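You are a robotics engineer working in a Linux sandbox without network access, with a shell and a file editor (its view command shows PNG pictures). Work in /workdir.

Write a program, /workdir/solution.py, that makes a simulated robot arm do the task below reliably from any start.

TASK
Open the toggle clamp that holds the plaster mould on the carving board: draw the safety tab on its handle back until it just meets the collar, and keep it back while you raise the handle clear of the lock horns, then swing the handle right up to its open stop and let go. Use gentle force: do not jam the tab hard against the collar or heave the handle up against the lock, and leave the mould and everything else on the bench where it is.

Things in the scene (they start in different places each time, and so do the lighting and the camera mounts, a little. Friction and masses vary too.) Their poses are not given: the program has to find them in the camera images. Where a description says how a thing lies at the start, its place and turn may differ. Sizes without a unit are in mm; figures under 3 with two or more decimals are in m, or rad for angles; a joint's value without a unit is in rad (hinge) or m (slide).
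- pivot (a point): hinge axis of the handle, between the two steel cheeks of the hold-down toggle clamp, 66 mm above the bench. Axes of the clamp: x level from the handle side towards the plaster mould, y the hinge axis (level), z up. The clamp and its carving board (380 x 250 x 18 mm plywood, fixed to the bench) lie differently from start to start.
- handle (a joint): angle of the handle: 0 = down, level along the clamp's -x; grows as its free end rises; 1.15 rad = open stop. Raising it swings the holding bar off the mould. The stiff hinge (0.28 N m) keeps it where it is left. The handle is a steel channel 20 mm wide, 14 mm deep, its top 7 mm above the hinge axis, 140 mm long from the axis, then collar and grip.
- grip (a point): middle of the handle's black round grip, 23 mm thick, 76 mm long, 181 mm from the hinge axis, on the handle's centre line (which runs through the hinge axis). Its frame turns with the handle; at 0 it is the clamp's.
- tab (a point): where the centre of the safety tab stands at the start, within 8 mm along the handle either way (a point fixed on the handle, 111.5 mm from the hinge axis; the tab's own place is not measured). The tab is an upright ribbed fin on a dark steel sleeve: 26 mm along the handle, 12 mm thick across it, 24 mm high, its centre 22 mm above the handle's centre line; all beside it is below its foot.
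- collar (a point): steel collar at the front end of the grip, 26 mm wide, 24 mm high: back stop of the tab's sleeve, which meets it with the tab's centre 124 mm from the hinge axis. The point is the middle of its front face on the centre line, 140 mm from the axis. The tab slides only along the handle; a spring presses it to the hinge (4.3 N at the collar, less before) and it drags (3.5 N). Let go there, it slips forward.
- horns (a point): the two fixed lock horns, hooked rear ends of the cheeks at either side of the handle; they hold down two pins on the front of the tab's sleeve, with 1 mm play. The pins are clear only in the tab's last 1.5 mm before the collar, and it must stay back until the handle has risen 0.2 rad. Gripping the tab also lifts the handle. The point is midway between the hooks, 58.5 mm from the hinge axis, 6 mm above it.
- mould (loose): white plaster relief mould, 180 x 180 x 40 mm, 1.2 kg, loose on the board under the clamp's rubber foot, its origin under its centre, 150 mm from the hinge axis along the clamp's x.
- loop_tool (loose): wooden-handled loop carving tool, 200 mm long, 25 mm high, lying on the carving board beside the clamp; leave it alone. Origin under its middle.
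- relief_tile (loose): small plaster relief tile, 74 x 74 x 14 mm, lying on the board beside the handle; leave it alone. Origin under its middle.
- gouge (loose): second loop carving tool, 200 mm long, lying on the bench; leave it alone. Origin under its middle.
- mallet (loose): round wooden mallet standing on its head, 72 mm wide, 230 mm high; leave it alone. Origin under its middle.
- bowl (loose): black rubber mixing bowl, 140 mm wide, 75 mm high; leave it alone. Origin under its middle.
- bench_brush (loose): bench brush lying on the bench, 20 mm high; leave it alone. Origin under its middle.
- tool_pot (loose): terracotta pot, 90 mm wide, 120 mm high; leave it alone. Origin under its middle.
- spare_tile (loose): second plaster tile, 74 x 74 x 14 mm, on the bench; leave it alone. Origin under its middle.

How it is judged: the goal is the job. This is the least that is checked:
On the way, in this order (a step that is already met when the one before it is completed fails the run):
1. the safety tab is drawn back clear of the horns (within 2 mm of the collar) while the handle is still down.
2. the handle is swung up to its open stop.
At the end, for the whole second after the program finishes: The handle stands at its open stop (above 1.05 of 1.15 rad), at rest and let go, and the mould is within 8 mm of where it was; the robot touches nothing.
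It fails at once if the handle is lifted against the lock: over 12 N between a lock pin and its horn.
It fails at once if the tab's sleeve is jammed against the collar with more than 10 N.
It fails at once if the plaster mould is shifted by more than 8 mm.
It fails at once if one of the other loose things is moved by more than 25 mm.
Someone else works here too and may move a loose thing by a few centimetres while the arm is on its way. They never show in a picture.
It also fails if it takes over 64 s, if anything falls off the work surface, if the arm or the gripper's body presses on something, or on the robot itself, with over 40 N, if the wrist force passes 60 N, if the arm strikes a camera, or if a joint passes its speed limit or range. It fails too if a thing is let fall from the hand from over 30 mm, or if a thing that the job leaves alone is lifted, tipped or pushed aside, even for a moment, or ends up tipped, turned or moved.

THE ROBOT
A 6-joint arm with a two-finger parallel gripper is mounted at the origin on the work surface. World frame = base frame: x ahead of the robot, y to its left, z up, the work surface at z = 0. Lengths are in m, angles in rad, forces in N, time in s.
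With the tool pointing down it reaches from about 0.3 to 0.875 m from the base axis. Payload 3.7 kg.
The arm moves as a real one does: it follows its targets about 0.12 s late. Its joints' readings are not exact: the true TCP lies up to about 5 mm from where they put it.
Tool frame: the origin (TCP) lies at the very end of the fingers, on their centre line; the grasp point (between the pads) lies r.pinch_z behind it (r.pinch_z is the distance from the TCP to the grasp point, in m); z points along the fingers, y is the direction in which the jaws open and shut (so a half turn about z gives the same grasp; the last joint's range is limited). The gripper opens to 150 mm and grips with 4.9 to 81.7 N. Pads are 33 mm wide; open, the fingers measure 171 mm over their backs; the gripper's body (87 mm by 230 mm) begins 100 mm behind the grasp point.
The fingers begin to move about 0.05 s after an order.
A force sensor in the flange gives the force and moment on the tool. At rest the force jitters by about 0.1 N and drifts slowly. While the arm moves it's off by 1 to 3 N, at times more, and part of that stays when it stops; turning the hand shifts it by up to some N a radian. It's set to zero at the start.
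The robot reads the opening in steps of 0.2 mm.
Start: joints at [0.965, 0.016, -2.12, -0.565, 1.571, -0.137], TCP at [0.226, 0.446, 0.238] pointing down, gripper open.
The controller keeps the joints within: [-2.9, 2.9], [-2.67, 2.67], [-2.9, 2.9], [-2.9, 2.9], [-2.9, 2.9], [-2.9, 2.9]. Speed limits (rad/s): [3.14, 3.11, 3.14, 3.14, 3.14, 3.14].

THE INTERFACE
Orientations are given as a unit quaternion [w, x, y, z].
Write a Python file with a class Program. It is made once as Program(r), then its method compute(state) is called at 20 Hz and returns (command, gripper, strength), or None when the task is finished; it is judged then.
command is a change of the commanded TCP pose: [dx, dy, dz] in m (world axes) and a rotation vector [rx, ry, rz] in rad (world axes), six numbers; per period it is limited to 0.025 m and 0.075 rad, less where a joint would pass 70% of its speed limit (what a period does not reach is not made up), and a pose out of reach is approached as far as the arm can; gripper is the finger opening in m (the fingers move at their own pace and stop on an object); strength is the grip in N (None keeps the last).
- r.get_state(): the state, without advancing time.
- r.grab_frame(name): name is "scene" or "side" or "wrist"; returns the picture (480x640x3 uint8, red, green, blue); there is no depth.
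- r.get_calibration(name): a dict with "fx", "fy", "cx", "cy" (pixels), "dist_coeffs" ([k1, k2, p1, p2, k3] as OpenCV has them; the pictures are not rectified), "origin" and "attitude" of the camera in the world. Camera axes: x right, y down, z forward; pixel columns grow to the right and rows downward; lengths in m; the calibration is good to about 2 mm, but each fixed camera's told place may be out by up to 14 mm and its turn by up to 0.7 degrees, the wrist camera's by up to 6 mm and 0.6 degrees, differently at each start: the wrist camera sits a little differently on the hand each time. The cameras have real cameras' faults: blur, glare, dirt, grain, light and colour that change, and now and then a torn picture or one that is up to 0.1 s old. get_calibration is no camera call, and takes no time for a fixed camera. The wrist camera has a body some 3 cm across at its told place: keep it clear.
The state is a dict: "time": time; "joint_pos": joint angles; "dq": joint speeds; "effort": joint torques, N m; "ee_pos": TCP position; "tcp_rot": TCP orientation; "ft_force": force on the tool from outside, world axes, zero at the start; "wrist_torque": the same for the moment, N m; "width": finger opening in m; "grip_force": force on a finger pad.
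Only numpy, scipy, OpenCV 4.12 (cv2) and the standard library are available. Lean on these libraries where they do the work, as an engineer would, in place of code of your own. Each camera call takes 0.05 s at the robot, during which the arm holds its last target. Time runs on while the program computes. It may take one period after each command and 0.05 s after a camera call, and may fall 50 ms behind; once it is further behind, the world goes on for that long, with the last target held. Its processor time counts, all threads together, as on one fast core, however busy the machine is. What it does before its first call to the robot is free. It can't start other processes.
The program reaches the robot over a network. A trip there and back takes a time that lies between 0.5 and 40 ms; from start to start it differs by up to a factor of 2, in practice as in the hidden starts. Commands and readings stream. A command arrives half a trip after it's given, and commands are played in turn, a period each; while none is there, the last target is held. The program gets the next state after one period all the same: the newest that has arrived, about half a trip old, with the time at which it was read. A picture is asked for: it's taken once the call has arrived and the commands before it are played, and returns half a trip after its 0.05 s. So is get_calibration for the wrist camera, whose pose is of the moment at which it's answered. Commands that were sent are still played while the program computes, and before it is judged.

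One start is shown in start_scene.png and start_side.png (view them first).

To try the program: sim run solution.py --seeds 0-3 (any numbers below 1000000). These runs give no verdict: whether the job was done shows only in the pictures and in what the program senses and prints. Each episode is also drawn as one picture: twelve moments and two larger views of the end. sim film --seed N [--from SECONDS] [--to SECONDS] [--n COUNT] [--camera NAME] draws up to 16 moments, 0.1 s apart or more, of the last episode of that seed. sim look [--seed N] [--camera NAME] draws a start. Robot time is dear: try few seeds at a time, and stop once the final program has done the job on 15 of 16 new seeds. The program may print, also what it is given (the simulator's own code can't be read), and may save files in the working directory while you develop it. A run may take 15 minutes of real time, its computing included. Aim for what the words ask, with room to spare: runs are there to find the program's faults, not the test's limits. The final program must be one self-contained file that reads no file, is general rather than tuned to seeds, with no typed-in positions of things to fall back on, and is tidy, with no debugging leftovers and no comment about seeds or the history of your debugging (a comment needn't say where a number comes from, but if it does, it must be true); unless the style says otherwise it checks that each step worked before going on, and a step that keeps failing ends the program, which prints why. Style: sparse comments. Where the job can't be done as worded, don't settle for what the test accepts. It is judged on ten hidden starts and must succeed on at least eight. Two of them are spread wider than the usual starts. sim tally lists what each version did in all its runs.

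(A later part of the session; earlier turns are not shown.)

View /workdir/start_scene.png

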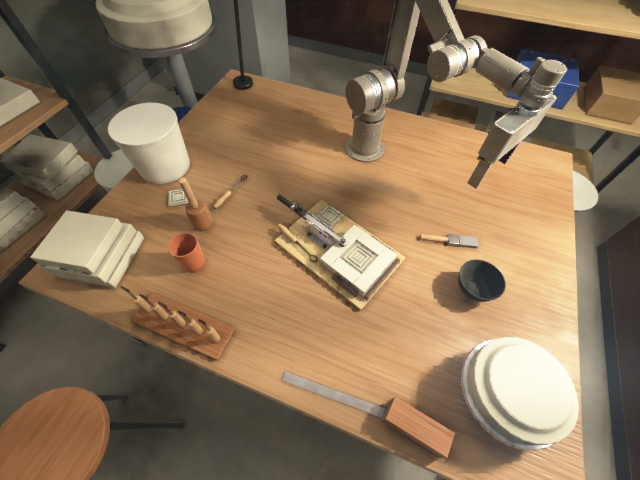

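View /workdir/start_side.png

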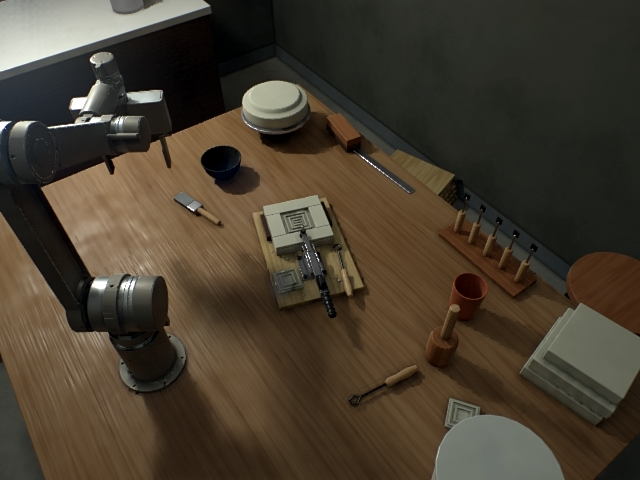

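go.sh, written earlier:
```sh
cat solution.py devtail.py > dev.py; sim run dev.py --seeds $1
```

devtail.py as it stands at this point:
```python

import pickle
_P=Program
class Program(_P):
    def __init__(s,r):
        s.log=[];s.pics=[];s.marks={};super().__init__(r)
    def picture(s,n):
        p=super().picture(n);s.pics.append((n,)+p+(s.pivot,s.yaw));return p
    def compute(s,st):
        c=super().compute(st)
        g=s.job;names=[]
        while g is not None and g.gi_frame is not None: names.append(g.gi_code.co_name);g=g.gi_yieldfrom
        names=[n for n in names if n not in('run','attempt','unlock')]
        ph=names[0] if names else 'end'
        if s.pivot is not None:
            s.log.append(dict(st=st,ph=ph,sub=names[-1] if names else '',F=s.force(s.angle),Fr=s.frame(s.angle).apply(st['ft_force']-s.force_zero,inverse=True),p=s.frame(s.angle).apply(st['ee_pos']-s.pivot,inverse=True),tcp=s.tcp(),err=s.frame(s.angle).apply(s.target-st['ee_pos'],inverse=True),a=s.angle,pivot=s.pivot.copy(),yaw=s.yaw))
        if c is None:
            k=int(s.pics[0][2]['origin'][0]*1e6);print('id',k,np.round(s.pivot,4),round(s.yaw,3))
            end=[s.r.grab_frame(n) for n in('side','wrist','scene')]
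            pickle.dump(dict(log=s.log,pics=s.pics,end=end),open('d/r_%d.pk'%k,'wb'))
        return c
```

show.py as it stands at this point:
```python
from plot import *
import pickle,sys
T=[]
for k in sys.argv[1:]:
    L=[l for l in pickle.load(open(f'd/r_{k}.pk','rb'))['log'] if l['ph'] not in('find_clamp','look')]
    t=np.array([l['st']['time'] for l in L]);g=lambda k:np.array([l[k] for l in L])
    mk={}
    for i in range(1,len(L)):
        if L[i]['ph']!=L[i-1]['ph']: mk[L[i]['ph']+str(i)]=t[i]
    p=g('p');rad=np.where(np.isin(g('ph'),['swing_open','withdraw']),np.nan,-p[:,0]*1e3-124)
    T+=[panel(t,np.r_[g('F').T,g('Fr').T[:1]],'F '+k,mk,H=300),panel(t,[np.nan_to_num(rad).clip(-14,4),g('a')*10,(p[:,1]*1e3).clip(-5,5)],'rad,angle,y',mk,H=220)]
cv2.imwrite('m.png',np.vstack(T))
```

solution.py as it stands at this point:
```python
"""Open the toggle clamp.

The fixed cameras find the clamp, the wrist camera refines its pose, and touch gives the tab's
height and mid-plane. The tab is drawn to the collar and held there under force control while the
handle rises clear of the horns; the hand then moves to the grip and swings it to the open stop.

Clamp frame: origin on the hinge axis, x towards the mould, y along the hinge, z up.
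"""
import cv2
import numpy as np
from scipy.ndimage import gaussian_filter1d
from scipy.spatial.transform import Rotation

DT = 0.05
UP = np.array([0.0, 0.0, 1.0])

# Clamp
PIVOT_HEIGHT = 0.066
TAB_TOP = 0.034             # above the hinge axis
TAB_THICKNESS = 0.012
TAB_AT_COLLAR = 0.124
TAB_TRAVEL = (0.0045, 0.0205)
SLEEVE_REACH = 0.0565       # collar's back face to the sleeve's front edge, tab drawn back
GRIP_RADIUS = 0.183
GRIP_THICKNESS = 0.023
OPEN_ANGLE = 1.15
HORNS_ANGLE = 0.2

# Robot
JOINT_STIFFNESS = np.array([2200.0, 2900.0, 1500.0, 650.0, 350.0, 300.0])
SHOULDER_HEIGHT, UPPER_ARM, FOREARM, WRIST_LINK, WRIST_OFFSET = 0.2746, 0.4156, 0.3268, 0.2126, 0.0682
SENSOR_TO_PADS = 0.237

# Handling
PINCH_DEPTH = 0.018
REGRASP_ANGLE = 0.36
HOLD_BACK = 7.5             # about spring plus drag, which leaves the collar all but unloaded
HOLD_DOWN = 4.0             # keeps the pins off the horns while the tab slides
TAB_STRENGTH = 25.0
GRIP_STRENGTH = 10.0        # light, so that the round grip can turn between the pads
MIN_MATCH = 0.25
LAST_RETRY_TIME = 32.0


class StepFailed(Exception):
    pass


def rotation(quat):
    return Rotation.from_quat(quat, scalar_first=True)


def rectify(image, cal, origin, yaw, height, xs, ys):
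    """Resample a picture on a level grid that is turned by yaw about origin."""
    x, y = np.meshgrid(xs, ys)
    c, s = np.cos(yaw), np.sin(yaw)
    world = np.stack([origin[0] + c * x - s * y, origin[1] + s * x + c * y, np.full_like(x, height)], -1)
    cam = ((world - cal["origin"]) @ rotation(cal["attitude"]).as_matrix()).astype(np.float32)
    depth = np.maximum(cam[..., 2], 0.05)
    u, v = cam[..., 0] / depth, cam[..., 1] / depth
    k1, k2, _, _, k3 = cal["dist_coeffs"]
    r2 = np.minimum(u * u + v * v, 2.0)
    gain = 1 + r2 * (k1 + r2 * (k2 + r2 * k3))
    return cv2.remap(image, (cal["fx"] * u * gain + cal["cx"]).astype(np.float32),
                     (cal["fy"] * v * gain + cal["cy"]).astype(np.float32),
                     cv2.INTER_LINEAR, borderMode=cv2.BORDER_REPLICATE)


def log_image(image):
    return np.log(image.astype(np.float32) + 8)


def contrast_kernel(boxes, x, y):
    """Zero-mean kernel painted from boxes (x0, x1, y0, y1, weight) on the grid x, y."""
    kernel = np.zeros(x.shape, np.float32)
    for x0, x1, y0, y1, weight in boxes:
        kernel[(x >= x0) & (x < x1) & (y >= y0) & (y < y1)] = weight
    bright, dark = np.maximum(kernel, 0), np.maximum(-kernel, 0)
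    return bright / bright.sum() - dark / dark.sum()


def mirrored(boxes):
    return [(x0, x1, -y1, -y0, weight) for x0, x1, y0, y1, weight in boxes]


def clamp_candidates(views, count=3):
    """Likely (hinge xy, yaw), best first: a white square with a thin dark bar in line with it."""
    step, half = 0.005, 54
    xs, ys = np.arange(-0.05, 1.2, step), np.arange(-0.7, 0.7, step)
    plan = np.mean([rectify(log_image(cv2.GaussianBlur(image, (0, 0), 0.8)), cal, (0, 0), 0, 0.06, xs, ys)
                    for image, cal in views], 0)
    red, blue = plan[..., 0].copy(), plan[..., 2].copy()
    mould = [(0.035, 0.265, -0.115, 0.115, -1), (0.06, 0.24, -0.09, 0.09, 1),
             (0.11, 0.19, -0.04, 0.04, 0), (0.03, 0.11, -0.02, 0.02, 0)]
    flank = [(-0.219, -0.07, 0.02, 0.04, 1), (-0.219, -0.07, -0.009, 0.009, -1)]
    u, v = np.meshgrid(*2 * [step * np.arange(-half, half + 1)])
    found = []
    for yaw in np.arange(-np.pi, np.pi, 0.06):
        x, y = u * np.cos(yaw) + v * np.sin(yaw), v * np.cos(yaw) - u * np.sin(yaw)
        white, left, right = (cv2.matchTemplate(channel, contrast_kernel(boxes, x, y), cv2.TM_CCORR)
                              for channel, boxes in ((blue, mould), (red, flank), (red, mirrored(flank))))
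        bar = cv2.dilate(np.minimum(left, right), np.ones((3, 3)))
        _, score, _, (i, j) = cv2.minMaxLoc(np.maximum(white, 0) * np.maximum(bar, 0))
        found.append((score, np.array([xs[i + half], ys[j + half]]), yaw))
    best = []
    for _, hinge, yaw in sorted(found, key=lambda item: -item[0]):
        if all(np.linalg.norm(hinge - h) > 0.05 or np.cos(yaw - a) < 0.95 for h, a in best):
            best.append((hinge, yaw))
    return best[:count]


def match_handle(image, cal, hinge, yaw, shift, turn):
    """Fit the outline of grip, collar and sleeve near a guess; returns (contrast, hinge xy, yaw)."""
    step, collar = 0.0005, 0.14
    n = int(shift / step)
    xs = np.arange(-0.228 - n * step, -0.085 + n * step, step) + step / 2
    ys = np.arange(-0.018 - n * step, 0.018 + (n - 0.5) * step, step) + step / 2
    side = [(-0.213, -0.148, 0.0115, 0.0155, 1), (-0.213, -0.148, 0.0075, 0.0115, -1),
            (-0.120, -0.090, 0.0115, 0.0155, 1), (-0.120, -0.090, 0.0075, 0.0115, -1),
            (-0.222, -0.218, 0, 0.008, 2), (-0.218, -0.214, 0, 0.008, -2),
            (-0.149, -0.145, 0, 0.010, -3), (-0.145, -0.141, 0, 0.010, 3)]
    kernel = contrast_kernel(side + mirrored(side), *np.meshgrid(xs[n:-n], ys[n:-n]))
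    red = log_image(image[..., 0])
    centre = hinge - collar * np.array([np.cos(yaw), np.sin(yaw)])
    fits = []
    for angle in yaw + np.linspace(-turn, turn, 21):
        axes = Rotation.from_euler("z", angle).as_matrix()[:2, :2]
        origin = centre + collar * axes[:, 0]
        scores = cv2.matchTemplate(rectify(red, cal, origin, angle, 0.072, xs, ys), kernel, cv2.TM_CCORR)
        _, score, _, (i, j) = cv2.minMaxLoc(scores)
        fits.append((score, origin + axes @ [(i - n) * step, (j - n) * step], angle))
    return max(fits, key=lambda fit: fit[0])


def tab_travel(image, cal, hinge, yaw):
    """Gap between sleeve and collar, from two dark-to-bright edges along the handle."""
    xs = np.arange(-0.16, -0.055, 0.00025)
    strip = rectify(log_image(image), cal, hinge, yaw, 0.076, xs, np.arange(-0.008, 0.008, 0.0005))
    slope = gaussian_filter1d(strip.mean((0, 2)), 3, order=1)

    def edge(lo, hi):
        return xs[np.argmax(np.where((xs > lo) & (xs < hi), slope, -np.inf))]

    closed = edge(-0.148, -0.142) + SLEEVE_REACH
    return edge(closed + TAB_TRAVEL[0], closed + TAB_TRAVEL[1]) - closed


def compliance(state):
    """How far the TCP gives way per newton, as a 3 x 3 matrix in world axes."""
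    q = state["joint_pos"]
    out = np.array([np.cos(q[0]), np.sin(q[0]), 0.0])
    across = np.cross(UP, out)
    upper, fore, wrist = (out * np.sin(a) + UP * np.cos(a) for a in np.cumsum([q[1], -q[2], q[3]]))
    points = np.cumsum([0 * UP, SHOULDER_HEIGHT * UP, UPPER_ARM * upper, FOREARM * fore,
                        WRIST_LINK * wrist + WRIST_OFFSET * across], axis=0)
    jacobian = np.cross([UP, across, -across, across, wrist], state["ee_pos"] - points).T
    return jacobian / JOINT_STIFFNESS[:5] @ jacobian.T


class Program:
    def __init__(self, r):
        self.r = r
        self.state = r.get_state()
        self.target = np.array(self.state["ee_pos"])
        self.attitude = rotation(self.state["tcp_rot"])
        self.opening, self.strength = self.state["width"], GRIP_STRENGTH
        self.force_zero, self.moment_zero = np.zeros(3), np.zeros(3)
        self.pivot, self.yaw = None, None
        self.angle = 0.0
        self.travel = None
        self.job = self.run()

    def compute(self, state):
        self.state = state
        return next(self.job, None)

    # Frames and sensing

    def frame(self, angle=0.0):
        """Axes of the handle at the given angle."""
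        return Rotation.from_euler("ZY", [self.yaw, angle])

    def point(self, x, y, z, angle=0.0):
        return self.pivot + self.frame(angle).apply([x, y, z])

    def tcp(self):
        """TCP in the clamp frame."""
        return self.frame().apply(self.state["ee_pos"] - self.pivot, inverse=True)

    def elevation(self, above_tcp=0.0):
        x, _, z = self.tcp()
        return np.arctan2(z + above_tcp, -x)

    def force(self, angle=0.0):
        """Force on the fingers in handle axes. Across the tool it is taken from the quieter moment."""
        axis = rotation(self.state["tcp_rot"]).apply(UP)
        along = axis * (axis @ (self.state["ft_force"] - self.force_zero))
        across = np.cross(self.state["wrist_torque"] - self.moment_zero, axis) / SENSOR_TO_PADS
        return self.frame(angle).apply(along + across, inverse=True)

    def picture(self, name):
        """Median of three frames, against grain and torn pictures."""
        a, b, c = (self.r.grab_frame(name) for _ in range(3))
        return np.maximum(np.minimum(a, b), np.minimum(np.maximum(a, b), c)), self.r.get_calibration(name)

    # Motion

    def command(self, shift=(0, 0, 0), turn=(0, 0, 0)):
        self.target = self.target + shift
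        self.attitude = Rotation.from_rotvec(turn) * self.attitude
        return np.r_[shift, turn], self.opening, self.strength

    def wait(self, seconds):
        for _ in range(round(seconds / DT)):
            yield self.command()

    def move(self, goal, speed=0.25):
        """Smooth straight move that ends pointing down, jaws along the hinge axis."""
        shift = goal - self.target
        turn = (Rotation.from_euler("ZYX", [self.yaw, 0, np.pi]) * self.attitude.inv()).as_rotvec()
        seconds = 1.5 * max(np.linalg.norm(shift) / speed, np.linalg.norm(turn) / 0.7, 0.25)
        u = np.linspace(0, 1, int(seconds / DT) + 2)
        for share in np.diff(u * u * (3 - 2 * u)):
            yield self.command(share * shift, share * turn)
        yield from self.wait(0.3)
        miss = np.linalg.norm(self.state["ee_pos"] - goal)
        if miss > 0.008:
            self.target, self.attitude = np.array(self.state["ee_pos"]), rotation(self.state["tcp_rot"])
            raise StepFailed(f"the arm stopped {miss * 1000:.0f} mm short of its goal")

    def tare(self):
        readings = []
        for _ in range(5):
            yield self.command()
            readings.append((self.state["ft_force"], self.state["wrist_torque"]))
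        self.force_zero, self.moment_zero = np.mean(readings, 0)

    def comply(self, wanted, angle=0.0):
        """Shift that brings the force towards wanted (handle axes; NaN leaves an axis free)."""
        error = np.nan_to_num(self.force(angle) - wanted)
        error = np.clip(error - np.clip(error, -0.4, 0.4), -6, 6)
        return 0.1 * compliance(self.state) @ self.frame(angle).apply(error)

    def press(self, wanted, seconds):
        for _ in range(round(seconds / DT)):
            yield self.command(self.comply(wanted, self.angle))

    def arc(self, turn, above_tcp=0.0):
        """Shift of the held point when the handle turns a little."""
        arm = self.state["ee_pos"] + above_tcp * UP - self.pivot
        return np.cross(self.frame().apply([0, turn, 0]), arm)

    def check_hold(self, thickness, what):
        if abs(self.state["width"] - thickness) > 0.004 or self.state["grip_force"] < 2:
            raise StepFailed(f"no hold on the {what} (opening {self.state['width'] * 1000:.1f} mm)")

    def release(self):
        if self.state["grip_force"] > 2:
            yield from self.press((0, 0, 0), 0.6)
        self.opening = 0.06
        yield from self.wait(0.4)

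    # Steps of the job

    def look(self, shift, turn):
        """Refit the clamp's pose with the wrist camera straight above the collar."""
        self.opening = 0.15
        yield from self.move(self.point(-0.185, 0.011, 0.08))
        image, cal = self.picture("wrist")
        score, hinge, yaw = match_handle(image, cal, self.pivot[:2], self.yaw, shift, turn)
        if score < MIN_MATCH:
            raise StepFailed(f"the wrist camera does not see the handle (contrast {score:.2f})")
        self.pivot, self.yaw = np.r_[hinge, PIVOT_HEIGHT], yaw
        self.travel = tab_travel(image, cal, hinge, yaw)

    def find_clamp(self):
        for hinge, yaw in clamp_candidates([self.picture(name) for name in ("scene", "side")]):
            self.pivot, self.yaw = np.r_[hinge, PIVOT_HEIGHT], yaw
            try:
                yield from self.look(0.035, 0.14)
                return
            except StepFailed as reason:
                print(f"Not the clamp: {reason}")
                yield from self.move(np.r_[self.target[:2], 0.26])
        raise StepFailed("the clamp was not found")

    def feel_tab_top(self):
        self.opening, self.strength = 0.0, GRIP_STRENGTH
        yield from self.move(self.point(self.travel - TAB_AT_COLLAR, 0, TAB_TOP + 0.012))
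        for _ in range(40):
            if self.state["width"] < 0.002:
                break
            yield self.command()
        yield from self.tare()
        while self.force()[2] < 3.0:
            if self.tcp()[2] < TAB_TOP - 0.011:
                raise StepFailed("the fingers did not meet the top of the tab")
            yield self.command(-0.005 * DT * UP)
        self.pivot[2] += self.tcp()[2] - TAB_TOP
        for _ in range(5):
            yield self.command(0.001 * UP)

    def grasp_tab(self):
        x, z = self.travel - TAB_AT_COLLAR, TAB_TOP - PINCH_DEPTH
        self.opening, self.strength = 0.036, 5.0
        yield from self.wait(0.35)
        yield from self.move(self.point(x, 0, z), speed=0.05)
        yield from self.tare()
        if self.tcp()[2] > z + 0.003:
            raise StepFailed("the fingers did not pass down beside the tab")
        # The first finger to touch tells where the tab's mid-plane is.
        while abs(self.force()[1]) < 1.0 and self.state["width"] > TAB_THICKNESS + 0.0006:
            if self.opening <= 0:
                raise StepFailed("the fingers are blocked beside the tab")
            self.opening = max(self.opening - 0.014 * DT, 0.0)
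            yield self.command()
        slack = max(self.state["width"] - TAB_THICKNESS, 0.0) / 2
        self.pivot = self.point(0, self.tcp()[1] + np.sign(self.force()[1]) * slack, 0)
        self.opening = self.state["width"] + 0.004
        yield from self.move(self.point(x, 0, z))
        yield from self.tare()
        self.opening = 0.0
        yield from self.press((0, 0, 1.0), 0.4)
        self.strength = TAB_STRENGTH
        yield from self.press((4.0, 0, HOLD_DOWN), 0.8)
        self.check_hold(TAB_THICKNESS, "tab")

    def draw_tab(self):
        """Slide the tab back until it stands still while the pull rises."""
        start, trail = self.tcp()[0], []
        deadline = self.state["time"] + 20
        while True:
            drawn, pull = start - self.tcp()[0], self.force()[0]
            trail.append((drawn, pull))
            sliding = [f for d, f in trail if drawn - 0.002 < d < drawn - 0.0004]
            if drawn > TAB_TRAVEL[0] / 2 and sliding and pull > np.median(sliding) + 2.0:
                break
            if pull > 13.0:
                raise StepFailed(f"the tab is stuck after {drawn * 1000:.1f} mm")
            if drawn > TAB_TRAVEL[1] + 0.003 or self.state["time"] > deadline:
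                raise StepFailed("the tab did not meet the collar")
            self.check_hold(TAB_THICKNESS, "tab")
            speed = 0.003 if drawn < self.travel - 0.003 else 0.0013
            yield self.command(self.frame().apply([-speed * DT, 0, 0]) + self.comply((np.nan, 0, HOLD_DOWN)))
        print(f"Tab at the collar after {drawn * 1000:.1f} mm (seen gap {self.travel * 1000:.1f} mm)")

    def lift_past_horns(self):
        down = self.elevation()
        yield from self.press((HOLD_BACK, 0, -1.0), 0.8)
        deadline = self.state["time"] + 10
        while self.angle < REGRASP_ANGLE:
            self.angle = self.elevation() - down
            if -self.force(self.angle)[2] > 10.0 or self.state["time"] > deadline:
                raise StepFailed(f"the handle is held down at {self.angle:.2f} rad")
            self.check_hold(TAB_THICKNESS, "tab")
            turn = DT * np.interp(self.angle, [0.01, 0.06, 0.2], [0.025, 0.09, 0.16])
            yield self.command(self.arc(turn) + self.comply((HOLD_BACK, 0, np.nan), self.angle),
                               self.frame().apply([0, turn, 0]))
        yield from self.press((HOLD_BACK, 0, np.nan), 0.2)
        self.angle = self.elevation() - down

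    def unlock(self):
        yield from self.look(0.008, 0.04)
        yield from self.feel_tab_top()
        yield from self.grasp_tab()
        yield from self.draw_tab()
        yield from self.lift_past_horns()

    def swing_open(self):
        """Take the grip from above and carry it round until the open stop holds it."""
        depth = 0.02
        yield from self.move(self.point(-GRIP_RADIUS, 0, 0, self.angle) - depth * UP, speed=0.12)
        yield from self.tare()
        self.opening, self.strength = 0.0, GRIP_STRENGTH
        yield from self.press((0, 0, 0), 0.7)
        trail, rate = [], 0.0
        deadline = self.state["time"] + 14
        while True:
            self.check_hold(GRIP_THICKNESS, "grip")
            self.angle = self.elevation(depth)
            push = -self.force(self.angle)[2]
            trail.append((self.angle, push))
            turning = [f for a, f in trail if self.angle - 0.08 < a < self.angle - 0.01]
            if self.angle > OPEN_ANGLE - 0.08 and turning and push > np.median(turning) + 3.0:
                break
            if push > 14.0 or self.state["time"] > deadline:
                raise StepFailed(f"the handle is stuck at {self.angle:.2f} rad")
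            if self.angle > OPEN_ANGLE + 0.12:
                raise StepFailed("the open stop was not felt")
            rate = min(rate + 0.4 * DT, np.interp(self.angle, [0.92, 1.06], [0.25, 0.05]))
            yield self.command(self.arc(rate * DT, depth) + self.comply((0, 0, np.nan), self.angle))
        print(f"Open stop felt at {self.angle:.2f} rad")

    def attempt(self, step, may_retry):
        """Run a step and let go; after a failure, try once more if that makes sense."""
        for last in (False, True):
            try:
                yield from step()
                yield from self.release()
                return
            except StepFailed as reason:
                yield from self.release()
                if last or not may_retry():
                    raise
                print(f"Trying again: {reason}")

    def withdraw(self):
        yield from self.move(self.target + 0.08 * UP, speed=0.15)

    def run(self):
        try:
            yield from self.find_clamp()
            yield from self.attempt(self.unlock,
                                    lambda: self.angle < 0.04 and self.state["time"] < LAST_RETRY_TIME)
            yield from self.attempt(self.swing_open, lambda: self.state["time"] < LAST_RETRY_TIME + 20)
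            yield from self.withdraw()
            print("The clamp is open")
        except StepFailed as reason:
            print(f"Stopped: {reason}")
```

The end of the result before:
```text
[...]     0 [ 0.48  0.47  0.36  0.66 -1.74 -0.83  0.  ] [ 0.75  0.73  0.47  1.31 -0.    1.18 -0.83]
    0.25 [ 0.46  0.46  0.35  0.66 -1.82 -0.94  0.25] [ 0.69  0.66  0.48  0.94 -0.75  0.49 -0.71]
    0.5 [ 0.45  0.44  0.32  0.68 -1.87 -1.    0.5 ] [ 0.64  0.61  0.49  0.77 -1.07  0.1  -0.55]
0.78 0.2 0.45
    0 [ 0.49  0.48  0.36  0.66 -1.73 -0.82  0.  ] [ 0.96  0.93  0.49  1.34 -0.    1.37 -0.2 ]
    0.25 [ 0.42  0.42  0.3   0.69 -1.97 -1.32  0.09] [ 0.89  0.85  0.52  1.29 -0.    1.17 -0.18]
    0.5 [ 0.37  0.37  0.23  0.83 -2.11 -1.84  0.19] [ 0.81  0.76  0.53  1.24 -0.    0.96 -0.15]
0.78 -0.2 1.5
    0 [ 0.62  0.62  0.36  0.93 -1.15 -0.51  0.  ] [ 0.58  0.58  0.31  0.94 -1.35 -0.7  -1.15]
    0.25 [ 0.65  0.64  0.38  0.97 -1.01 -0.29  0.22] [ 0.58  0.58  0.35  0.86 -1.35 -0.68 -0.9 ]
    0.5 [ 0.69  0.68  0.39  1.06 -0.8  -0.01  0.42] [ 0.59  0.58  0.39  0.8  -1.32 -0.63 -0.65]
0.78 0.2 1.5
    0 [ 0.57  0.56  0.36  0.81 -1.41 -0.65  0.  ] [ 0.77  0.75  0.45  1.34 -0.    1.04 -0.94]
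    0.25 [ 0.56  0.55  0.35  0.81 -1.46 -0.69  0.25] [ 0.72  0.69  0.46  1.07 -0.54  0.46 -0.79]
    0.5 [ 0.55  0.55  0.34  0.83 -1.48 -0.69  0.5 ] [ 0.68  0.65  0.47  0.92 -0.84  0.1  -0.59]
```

```bash
cd /workdir; cat > ed.py <<'E'
s=open('solution.py').read()
def rep(a,b):
    global s
    assert s.count(a)==1,(a,s.count(a));s=s.replace(a,b)
def cut(a,b,new):
    global s
    i=s.index(a);j=s.index(b,i) if b else len(s);s=s[:i]+new+s[j:]
rep("""handle rises clear of the horns; the hand then moves to the grip and swings it to the open stop.
""","""handle rises clear of the horns. The same hold carries it on to the open stop: part-way up, the
handle's weight beats the hinge's friction, so it must not be let go there.
""")
rep("GRIP_RADIUS = 0.183\nGRIP_THICKNESS = 0.023\n","")
rep("HORNS_ANGLE = 0.2\n","CLEAR_ANGLE = 0.3           # well past the horns\n")
cut("SHOULDER_HEIGHT, UPPER","class StepFailed",'''SHOULDER_HEIGHT, UPPER_ARM, FOREARM = 0.2746, 0.4156, 0.3268
WRIST_LINK, WRIST_OFFSET, HAND_LENGTH = 0.2126, 0.0682, 0.2768
SPAN_RANGE = (0.19, 0.70)   # shoulder to fourth joint, neither folded tight nor stretched
SENSOR_TO_PADS = 0.237
HAND_MOMENT = 1.15          # of the hand's own weight when it is held level
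PAD_HALF_WIDTH = 0.0165

# Handling
PAD_CLEARANCE = 0.0155      # lowest pad corner above the handle's centre line
HOLD_BACK = 6.0             # more than the spring, less than spring plus drag: the collar is unloaded
HOLD_DOWN = 4.0             # keeps the pins off the horns while the tab slides
TAB_STRENGTH = 25.0
MIN_MATCH = 0.25
LAST_RETRY_TIME = 27.0


''')
rep("class Program:",'''def arm_span(tcp, axis):
    """Distance from the shoulder to the fourth joint with the tool at tcp, pointing along axis."""
    wrist = tcp - HAND_LENGTH * axis
    base = np.arctan2(wrist[1], wrist[0]) - np.arcsin(WRIST_OFFSET / max(np.hypot(*wrist[:2]), WRIST_OFFSET))
    across = np.array([-np.sin(base), np.cos(base), 0.0])
    link = np.cross(axis, across)
    return np.linalg.norm(wrist - WRIST_LINK * link / np.linalg.norm(link)
                          - WRIST_OFFSET * across - SHOULDER_HEIGHT * UP)


class Program:''')
rep('self.state["width"], GRIP_STRENGTH','self.state["width"], 10.0')
rep("        self.travel = None\n","        self.travel = None\n        self.first_tilt, self.last_tilt = None, None\n")
cut("    def elevation(","    def picture(",'''    def elevation(self):
        x, _, z = self.tcp()
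        return np.arctan2(z, -x)

    def tool_axis(self):
        return rotation(self.state["tcp_rot"]).apply(UP)

    def moment(self):
        return self.state["wrist_torque"] + HAND_MOMENT * np.cross(self.tool_axis(), UP)

    def force(self):
        """Force on the fingers in handle axes. Across the tool it is taken from the quieter moment."""
        axis = self.tool_axis()
        along = axis * (axis @ (self.state["ft_force"] - self.force_zero))
        across = np.cross(self.moment() - self.moment_zero, axis) / SENSOR_TO_PADS
        return self.frame(self.angle).apply(along + across, inverse=True)

''')
rep('''speed=0.25):
        """Smooth straight move that ends pointing down, jaws along the hinge axis."""''','''tilt=0.0, speed=0.25):
        """Smooth straight move that ends with the jaws along the hinge axis, the hand tilted about it."""''')
rep("[self.yaw, 0, np.pi]","[self.yaw, tilt, np.pi]")
rep('self.state["wrist_torque"]))\n','self.moment()))\n')
cut("    def comply(","    # Steps of the job",'''    def comply(self, wanted):
        """Shift that brings the force towards wanted (handle axes; NaN leaves an axis free)."""
        error = np.nan_to_num(self.force() - wanted)
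        error = np.clip(error - np.clip(error, -0.4, 0.4), -6, 6)
        return 0.1 * compliance(self.state) @ self.frame(self.angle).apply(error)

    def press(self, wanted, seconds):
        for _ in range(round(seconds / DT)):
            yield self.command(self.comply(wanted))

    def check_hold(self):
        if abs(self.state["width"] - TAB_THICKNESS) > 0.003 or self.state["grip_force"] < 2:
            raise StepFailed(f"no hold on the tab (opening {self.state['width'] * 1000:.1f} mm)")

''')
rep("0.0, GRIP_STRENGTH","0.0, 10.0")
rep('''    def feel_tab_top(self):''','''    def plan_tilts(self):
        """Hand tilt at both ends of the swing, so that the arm has room; any shortfall twists the pads."""
        def span(angle, tilt):
            return arm_span(self.point(-TAB_AT_COLLAR, 0, 0.02, angle), self.frame(tilt).apply(-UP))

        def merit(tilt):
            room = min(span(0, tilt) - SPAN_RANGE[0], SPAN_RANGE[1] - span(OPEN_ANGLE, OPEN_ANGLE + tilt))
            return min(room, 0.05) - 0.01 * abs(tilt + 0.3)

        self.first_tilt = max(np.linspace(-0.5, 0, 21), key=merit)
        for self.last_tilt in self.first_tilt + OPEN_ANGLE - np.linspace(0, 0.4, 21):
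            if span(OPEN_ANGLE, self.last_tilt) <= SPAN_RANGE[1]:
                break

    def feel_tab_top(self):''')
rep('''        x, z = self.travel - TAB_AT_COLLAR, TAB_TOP - PINCH_DEPTH
        self.opening, self.strength = 0.036, 5.0
        yield from self.wait(0.35)
        yield from self.move(self.point(x, 0, z), speed=0.05)
''','''        tilt = self.first_tilt
        x, z = self.travel - TAB_AT_COLLAR, PAD_CLEARANCE + PAD_HALF_WIDTH * abs(np.sin(tilt))
        self.opening, self.strength = 0.036, 5.0
        yield from self.move(self.point(x, 0, TAB_TOP + 0.012), tilt)
        yield from self.move(self.point(x, 0, z), tilt, speed=0.05)
''')
rep("yield from self.move(self.point(x, 0, z))","yield from self.move(self.point(x, 0, z), tilt)")
s=s.replace('self.check_hold(TAB_THICKNESS, "tab")','self.check_hold()')
rep('''            if drawn > TAB_TRAVEL[0] / 2 and sliding and pull > np.median(sliding) + 2.0:
''','''            stalled = drawn > TAB_TRAVEL[0] / 2 and drawn - trail[-5:][0][0] < 0.00018
            if stalled and sliding and pull > np.median(sliding) + 1.5:
''')
cut("    def lift_past_horns(",None,'''    def swing_open(self):
        """Turn the handle by its tab, holding the tab back, until the open stop is felt."""
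        down, trail = self.elevation(), []
        yield from self.press((HOLD_BACK, 0, -3.5), 1.0)
        tilt_share = (self.last_tilt - self.first_tilt - CLEAR_ANGLE) / (OPEN_ANGLE - CLEAR_ANGLE)
        deadline = self.state["time"] + 22
        while True:
            self.check_hold()
            self.angle, lift = self.elevation() - down, -self.force()[2]
            trail.append((self.angle, lift))
            turning = [f for a, f in trail if self.angle - 0.05 < a < self.angle - 0.005]
            rise = lift - np.median(turning) if turning else 0.0
            stalled = self.angle - trail[-5:][0][0] < 0.004
            if self.angle > OPEN_ANGLE - 0.1 and stalled and rise > 3.0:
                break
            if self.angle < 0.06 and lift > 11.5:
                raise StepFailed("the lock still holds the handle")
            if rise > 10.0 or self.state["time"] > deadline:
                raise StepFailed(f"the handle is stuck at {self.angle:.2f} rad")
            if self.angle > OPEN_ANGLE + 0.12:
                raise StepFailed("the open stop was not felt")
            rate = np.interp(self.angle, [0.01, 0.06, 0.35, 0.92, 1.08], [0.02, 0.08, 0.2, 0.2, 0.04])
            turn = self.frame().apply([0, rate * DT, 0])
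            pull = np.interp(self.angle, [CLEAR_ANGLE, 0.5], [HOLD_BACK, 3.5])
            shift = np.cross(turn, self.state["ee_pos"] - self.pivot) + self.comply((pull, 0, np.nan))
            yield self.command(shift, turn * (1.0 if self.angle < CLEAR_ANGLE else tilt_share))
        print(f"Open stop felt at {self.angle:.2f} rad")

    def let_go(self):
        self.opening = 0.06
        yield from self.wait(0.5)
        if self.state["width"] < 0.04:
            raise StepFailed("the fingers did not open")
        for _ in range(20):
            yield self.command(0.0025 * UP)
        yield from self.wait(0.4)

    def open_clamp(self):
        yield from self.look(0.008, 0.04)
        self.plan_tilts()
        yield from self.feel_tab_top()
        yield from self.grasp_tab()
        yield from self.draw_tab()
        yield from self.swing_open()

    def run(self):
        try:
            yield from self.find_clamp()
            while True:
                try:
                    yield from self.open_clamp()
                    break
                except StepFailed as reason:
                    if self.angle > 0.06:
                        raise
                    self.angle = 0.0
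                    if self.state["grip_force"] > 2:
                        yield from self.press((2.0, 0, HOLD_DOWN), 0.8)
                    yield from self.let_go()
                    if self.state["time"] > LAST_RETRY_TIME:
                        raise
                    print(f"Trying again: {reason}")
            yield from self.let_go()
            print("The clamp is open")
        except StepFailed as reason:
            print(f"Stopped: {reason}")
''')
open('solution.py','w').write(s)
E
python3 ed.py; sed -i "s/s.force(s.angle)/s.force()/; s/'attempt','unlock'/'open_clamp'/; s/round(s.yaw,3))/round(s.yaw,3),s.first_tilt,s.last_tilt)/" devtail.py
sed -i "s/\['swing_open','withdraw'\]/['let_go']/" show.py
python3 -c "
import solution as S,ik,numpy as np
from scipy.spatial.transform import Rotation as R
for t in(-.4,0,.7):
  p=np.array([.55,.05,.1]);a=R.from_euler('ZY',[.8,t]).apply([0,0,-1]);print(S.arm_span(p,a),ik.ik(p,a)[0])
"
```

```text
Traceback (most recent call last):
  File "/workdir/ed.py", line 82, in <module>
    rep("0.0, GRIP_STRENGTH","0.0, 10.0")
    ~~~^^^^^^^^^^^^^^^^^^^^^^^^^^^^^^^^^^
  File "/workdir/ed.py", line 4, in rep
    assert s.count(a)==1,(a,s.count(a));s=s.replace(a,b)
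           ^^^^^^^^^^^^^
AssertionError: ('0.0, GRIP_STRENGTH', 2)
Traceback (most recent call last):
  File "<string>", line 5, in <module>
    p=np.array([.55,.05,.1]);a=R.from_euler('ZY',[.8,t]).apply([0,0,-1]);print(S.arm_span(p,a),ik.ik(p,a)[0])
                                                                               ^^^^^^^^^^
AttributeError: module 'solution' has no attribute 'arm_span'
```

```bash
cd /workdir; sed -i 's/^rep("0.0, GRIP_STRENGTH","0.0, 10.0")/s=s.replace("0.0, GRIP_STRENGTH","0.0, 10.0")/' ed.py; python3 ed.py && python3 -c "
import solution as S,ik,numpy as np
from scipy.spatial.transform import Rotation as R
for t in(-.4,0,.7):
  p=np.array([.55,.05,.1]);a=R.from_euler('ZY',[.8,t]).apply([0,0,-1]);print(S.arm_span(p,a),ik.ik(p,a)[0])
"
```

```text
0.2655605269368762 0.26556052693687615
0.35066422076867154 0.35066422076867154
0.5408353167882635 0.5408353167882635
```

```bash
cd /workdir; bash go.sh 0-1; python3 show.py 1101816 1108478
```

View /workdir/m.png

```text
seed 0: ran (35.22 s, 0.35 s of it while the program computed)
  peaks (forces smoothed over 0.04 s; joint_speed as a share of its limit): {'wrist_N': 14.7, 'joint_speed': 0.3}
  printed:
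    Tab at the collar after 8.7 mm (seen gap 8.5 mm)
    Open stop felt at 1.18 rad
    The clamp is open
    id 1101816 [0.6168 0.0884 0.0688] 0.726 -0.375 0.7749999999999999
seed 1: ran (35.04 s, 0.36 s of it while the program computed)
  peaks (forces smoothed over 0.04 s; joint_speed as a share of its limit): {'wrist_N': 12.51, 'joint_speed': 0.23}
  printed:
    Tab at the collar after 10.5 mm (seen gap 10.5 mm)
    Open stop felt at 1.17 rad
    The clamp is open
    id 1108478 [0.4962 0.1465 0.0685] 1.312 -0.25 0.8999999999999999
seed 0 drawn, picture: /workdir/pics/film_18_0.png
seed 1 drawn, picture: /workdir/pics/film_18_1.png
2 run
```

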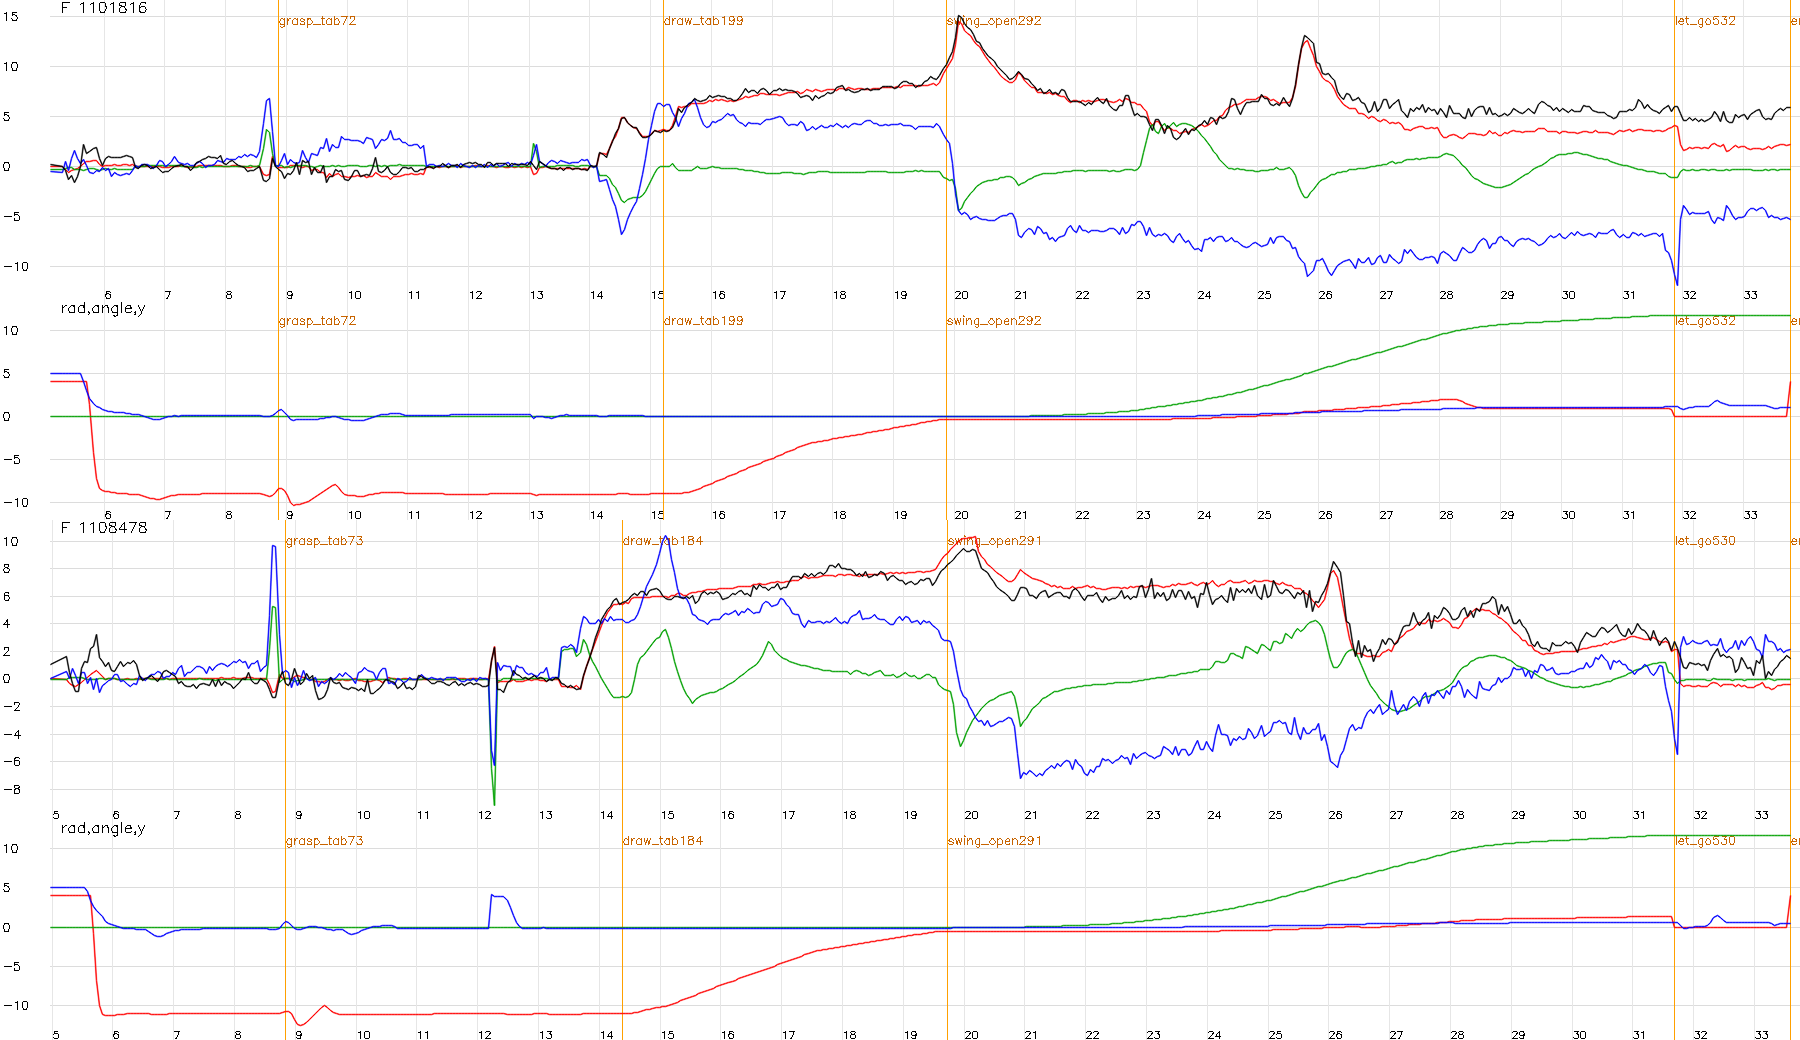

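View /workdir/pics/film_18_1.png

```bash
cd /workdir; cat > edlib.py <<'E'
s=open('solution.py').read()
def rep(a,b):
    global s
    assert s.count(a)==1,(a,s.count(a));s=s.replace(a,b)
def cut(a,b,new):
    global s
    i=s.index(a);j=s.index(b,i) if b else len(s);s=s[:i]+new+s[j:]
def save(): open('solution.py','w').write(s)
E
cat > ed.py <<'E'
from edlib import *
rep('''    def press(self, wanted, seconds):
        for _ in range(round(seconds / DT)):
            yield self.command(self.comply(wanted))
''','''    def press(self, wanted, seconds, start=None):
        """Hold a force, or ramp to it from start."""
        for force in np.linspace(wanted if start is None else start, wanted, round(seconds / DT)):
            yield self.command(self.comply(force))
''')
rep('''        yield from self.press((0, 0, 1.0), 0.4)
        self.strength = TAB_STRENGTH
        yield from self.press((4.0, 0, HOLD_DOWN), 0.8)
''','''        yield from self.press((0, 0, HOLD_DOWN), 0.5)
        self.strength = TAB_STRENGTH
        yield from self.press((4.0, 0, HOLD_DOWN), 0.8, start=(0, 0, HOLD_DOWN))
''')
rep('''        print(f"Tab at the collar''','''        yield self.command(self.frame().apply([0.0005, 0, 0]))
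        yield from self.press((HOLD_BACK, 0, HOLD_DOWN), 0.8)
        print(f"Tab at the collar''')
rep("else 0.0013","else 0.0012")
rep("(HOLD_BACK, 0, -3.5), 1.0)","(HOLD_BACK, 0, -4.0), 1.4, start=(HOLD_BACK, 0, HOLD_DOWN))")
rep("[0.01, 0.06, 0.35, 0.92, 1.08], [0.02, 0.08, 0.2, 0.2, 0.04]","[0.01, 0.06, 0.3, 0.5, 0.94, 1.09], [0.02, 0.07, 0.11, 0.2, 0.2, 0.04]")
cut("            pull = np.interp","            yield self.command(shift, turn *",'''            shift = np.cross(turn, self.state["ee_pos"] - self.pivot)
            if self.angle < CLEAR_ANGLE:
                yield self.command(shift + self.comply((HOLD_BACK, 0, np.nan)), turn)
            else:
                # Easing the tab off the collar lets its slide absorb errors in the arc.
                ease = 0.025 * rate * DT if self.angle < CLEAR_ANGLE + 0.16 else 0.0
                shift += self.frame(self.angle).apply([ease, 0, 0])
                yield self.command(shift + self.comply((1.5, 0, np.nan)), turn * tilt_share)
''')
rep("            yield self.command(shift, turn * (1.0 if self.angle < CLEAR_ANGLE else tilt_share))\n","")
rep("HOLD_BACK = 6.0 ","HOLD_BACK = 5.5 ")
rep("LAST_RETRY_TIME = 27.0","LAST_RETRY_TIME = 25.0")
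save()
E
python3 ed.py; bash go.sh 0,4,7 | tee o.txt;  python3 show.py $(awk '/ id /{print $2}' o.txt)
```

View /workdir/m.png

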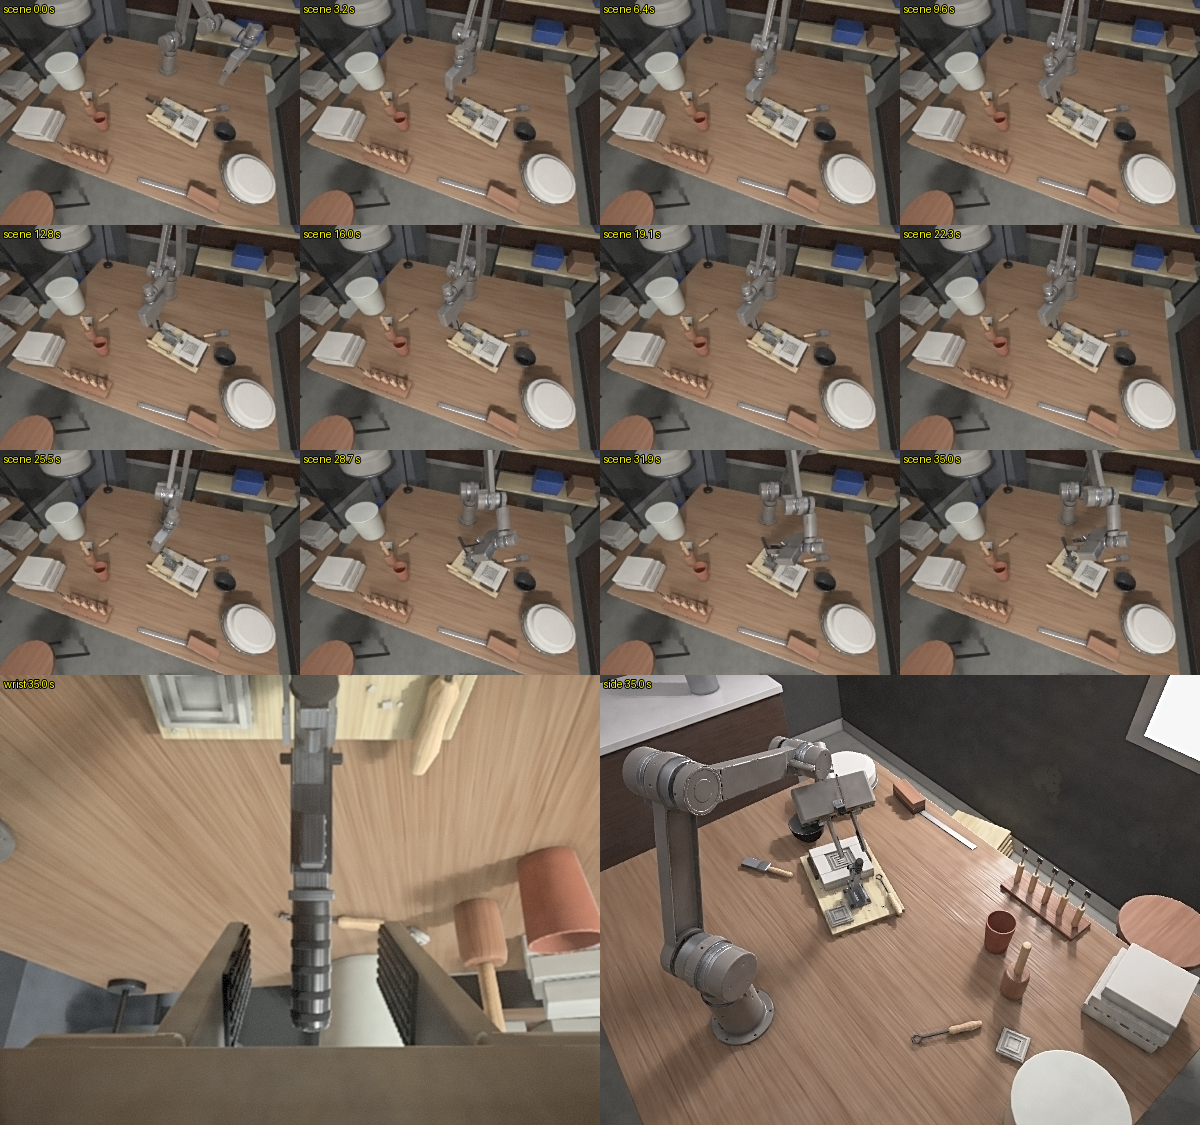

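```text
seed 0: ran (38.03 s, 0.41 s of it while the program computed)
  peaks (forces smoothed over 0.04 s; joint_speed as a share of its limit): {'wrist_N': 10.39, 'joint_speed': 0.3}
  printed:
    Tab at the collar after 8.7 mm (seen gap 8.5 mm)
    Open stop felt at 1.19 rad
    The clamp is open
    id 1101816 [0.6168 0.0884 0.0688] 0.726 -0.375 0.7749999999999999
seed 4: ran (38.15 s, 0.38 s of it while the program computed)
  peaks (forces smoothed over 0.04 s; joint_speed as a share of its limit): {'wrist_N': 12.5, 'joint_speed': 0.37}
  printed:
    Tab at the collar after 10.0 mm (seen gap 8.3 mm)
    Open stop felt at 1.15 rad
    The clamp is open
    id 1116201 [0.635  0.0842 0.0689] 0.61 -0.425 0.7249999999999999
seed 7: ran (39.28 s, 0.31 s of it while the program computed)
  peaks (forces smoothed over 0.04 s; joint_speed as a share of its limit): {'wrist_N': 10.94, 'joint_speed': 0.32}
  printed:
    Tab at the collar after 16.1 mm (seen gap 16.0 mm)
    Open stop felt at 1.17 rad
    The clamp is open
    id 1092001 [0.6247 0.1061 0.0689] 0.73 -0.4 0.7499999999999999
seed 0 drawn, picture: /workdir/pics/film_21_0.png
seed 4 drawn, picture: /workdir/pics/film_21_4.png
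seed 7 drawn, picture: /workdir/pics/film_21_7.png
3 run
```

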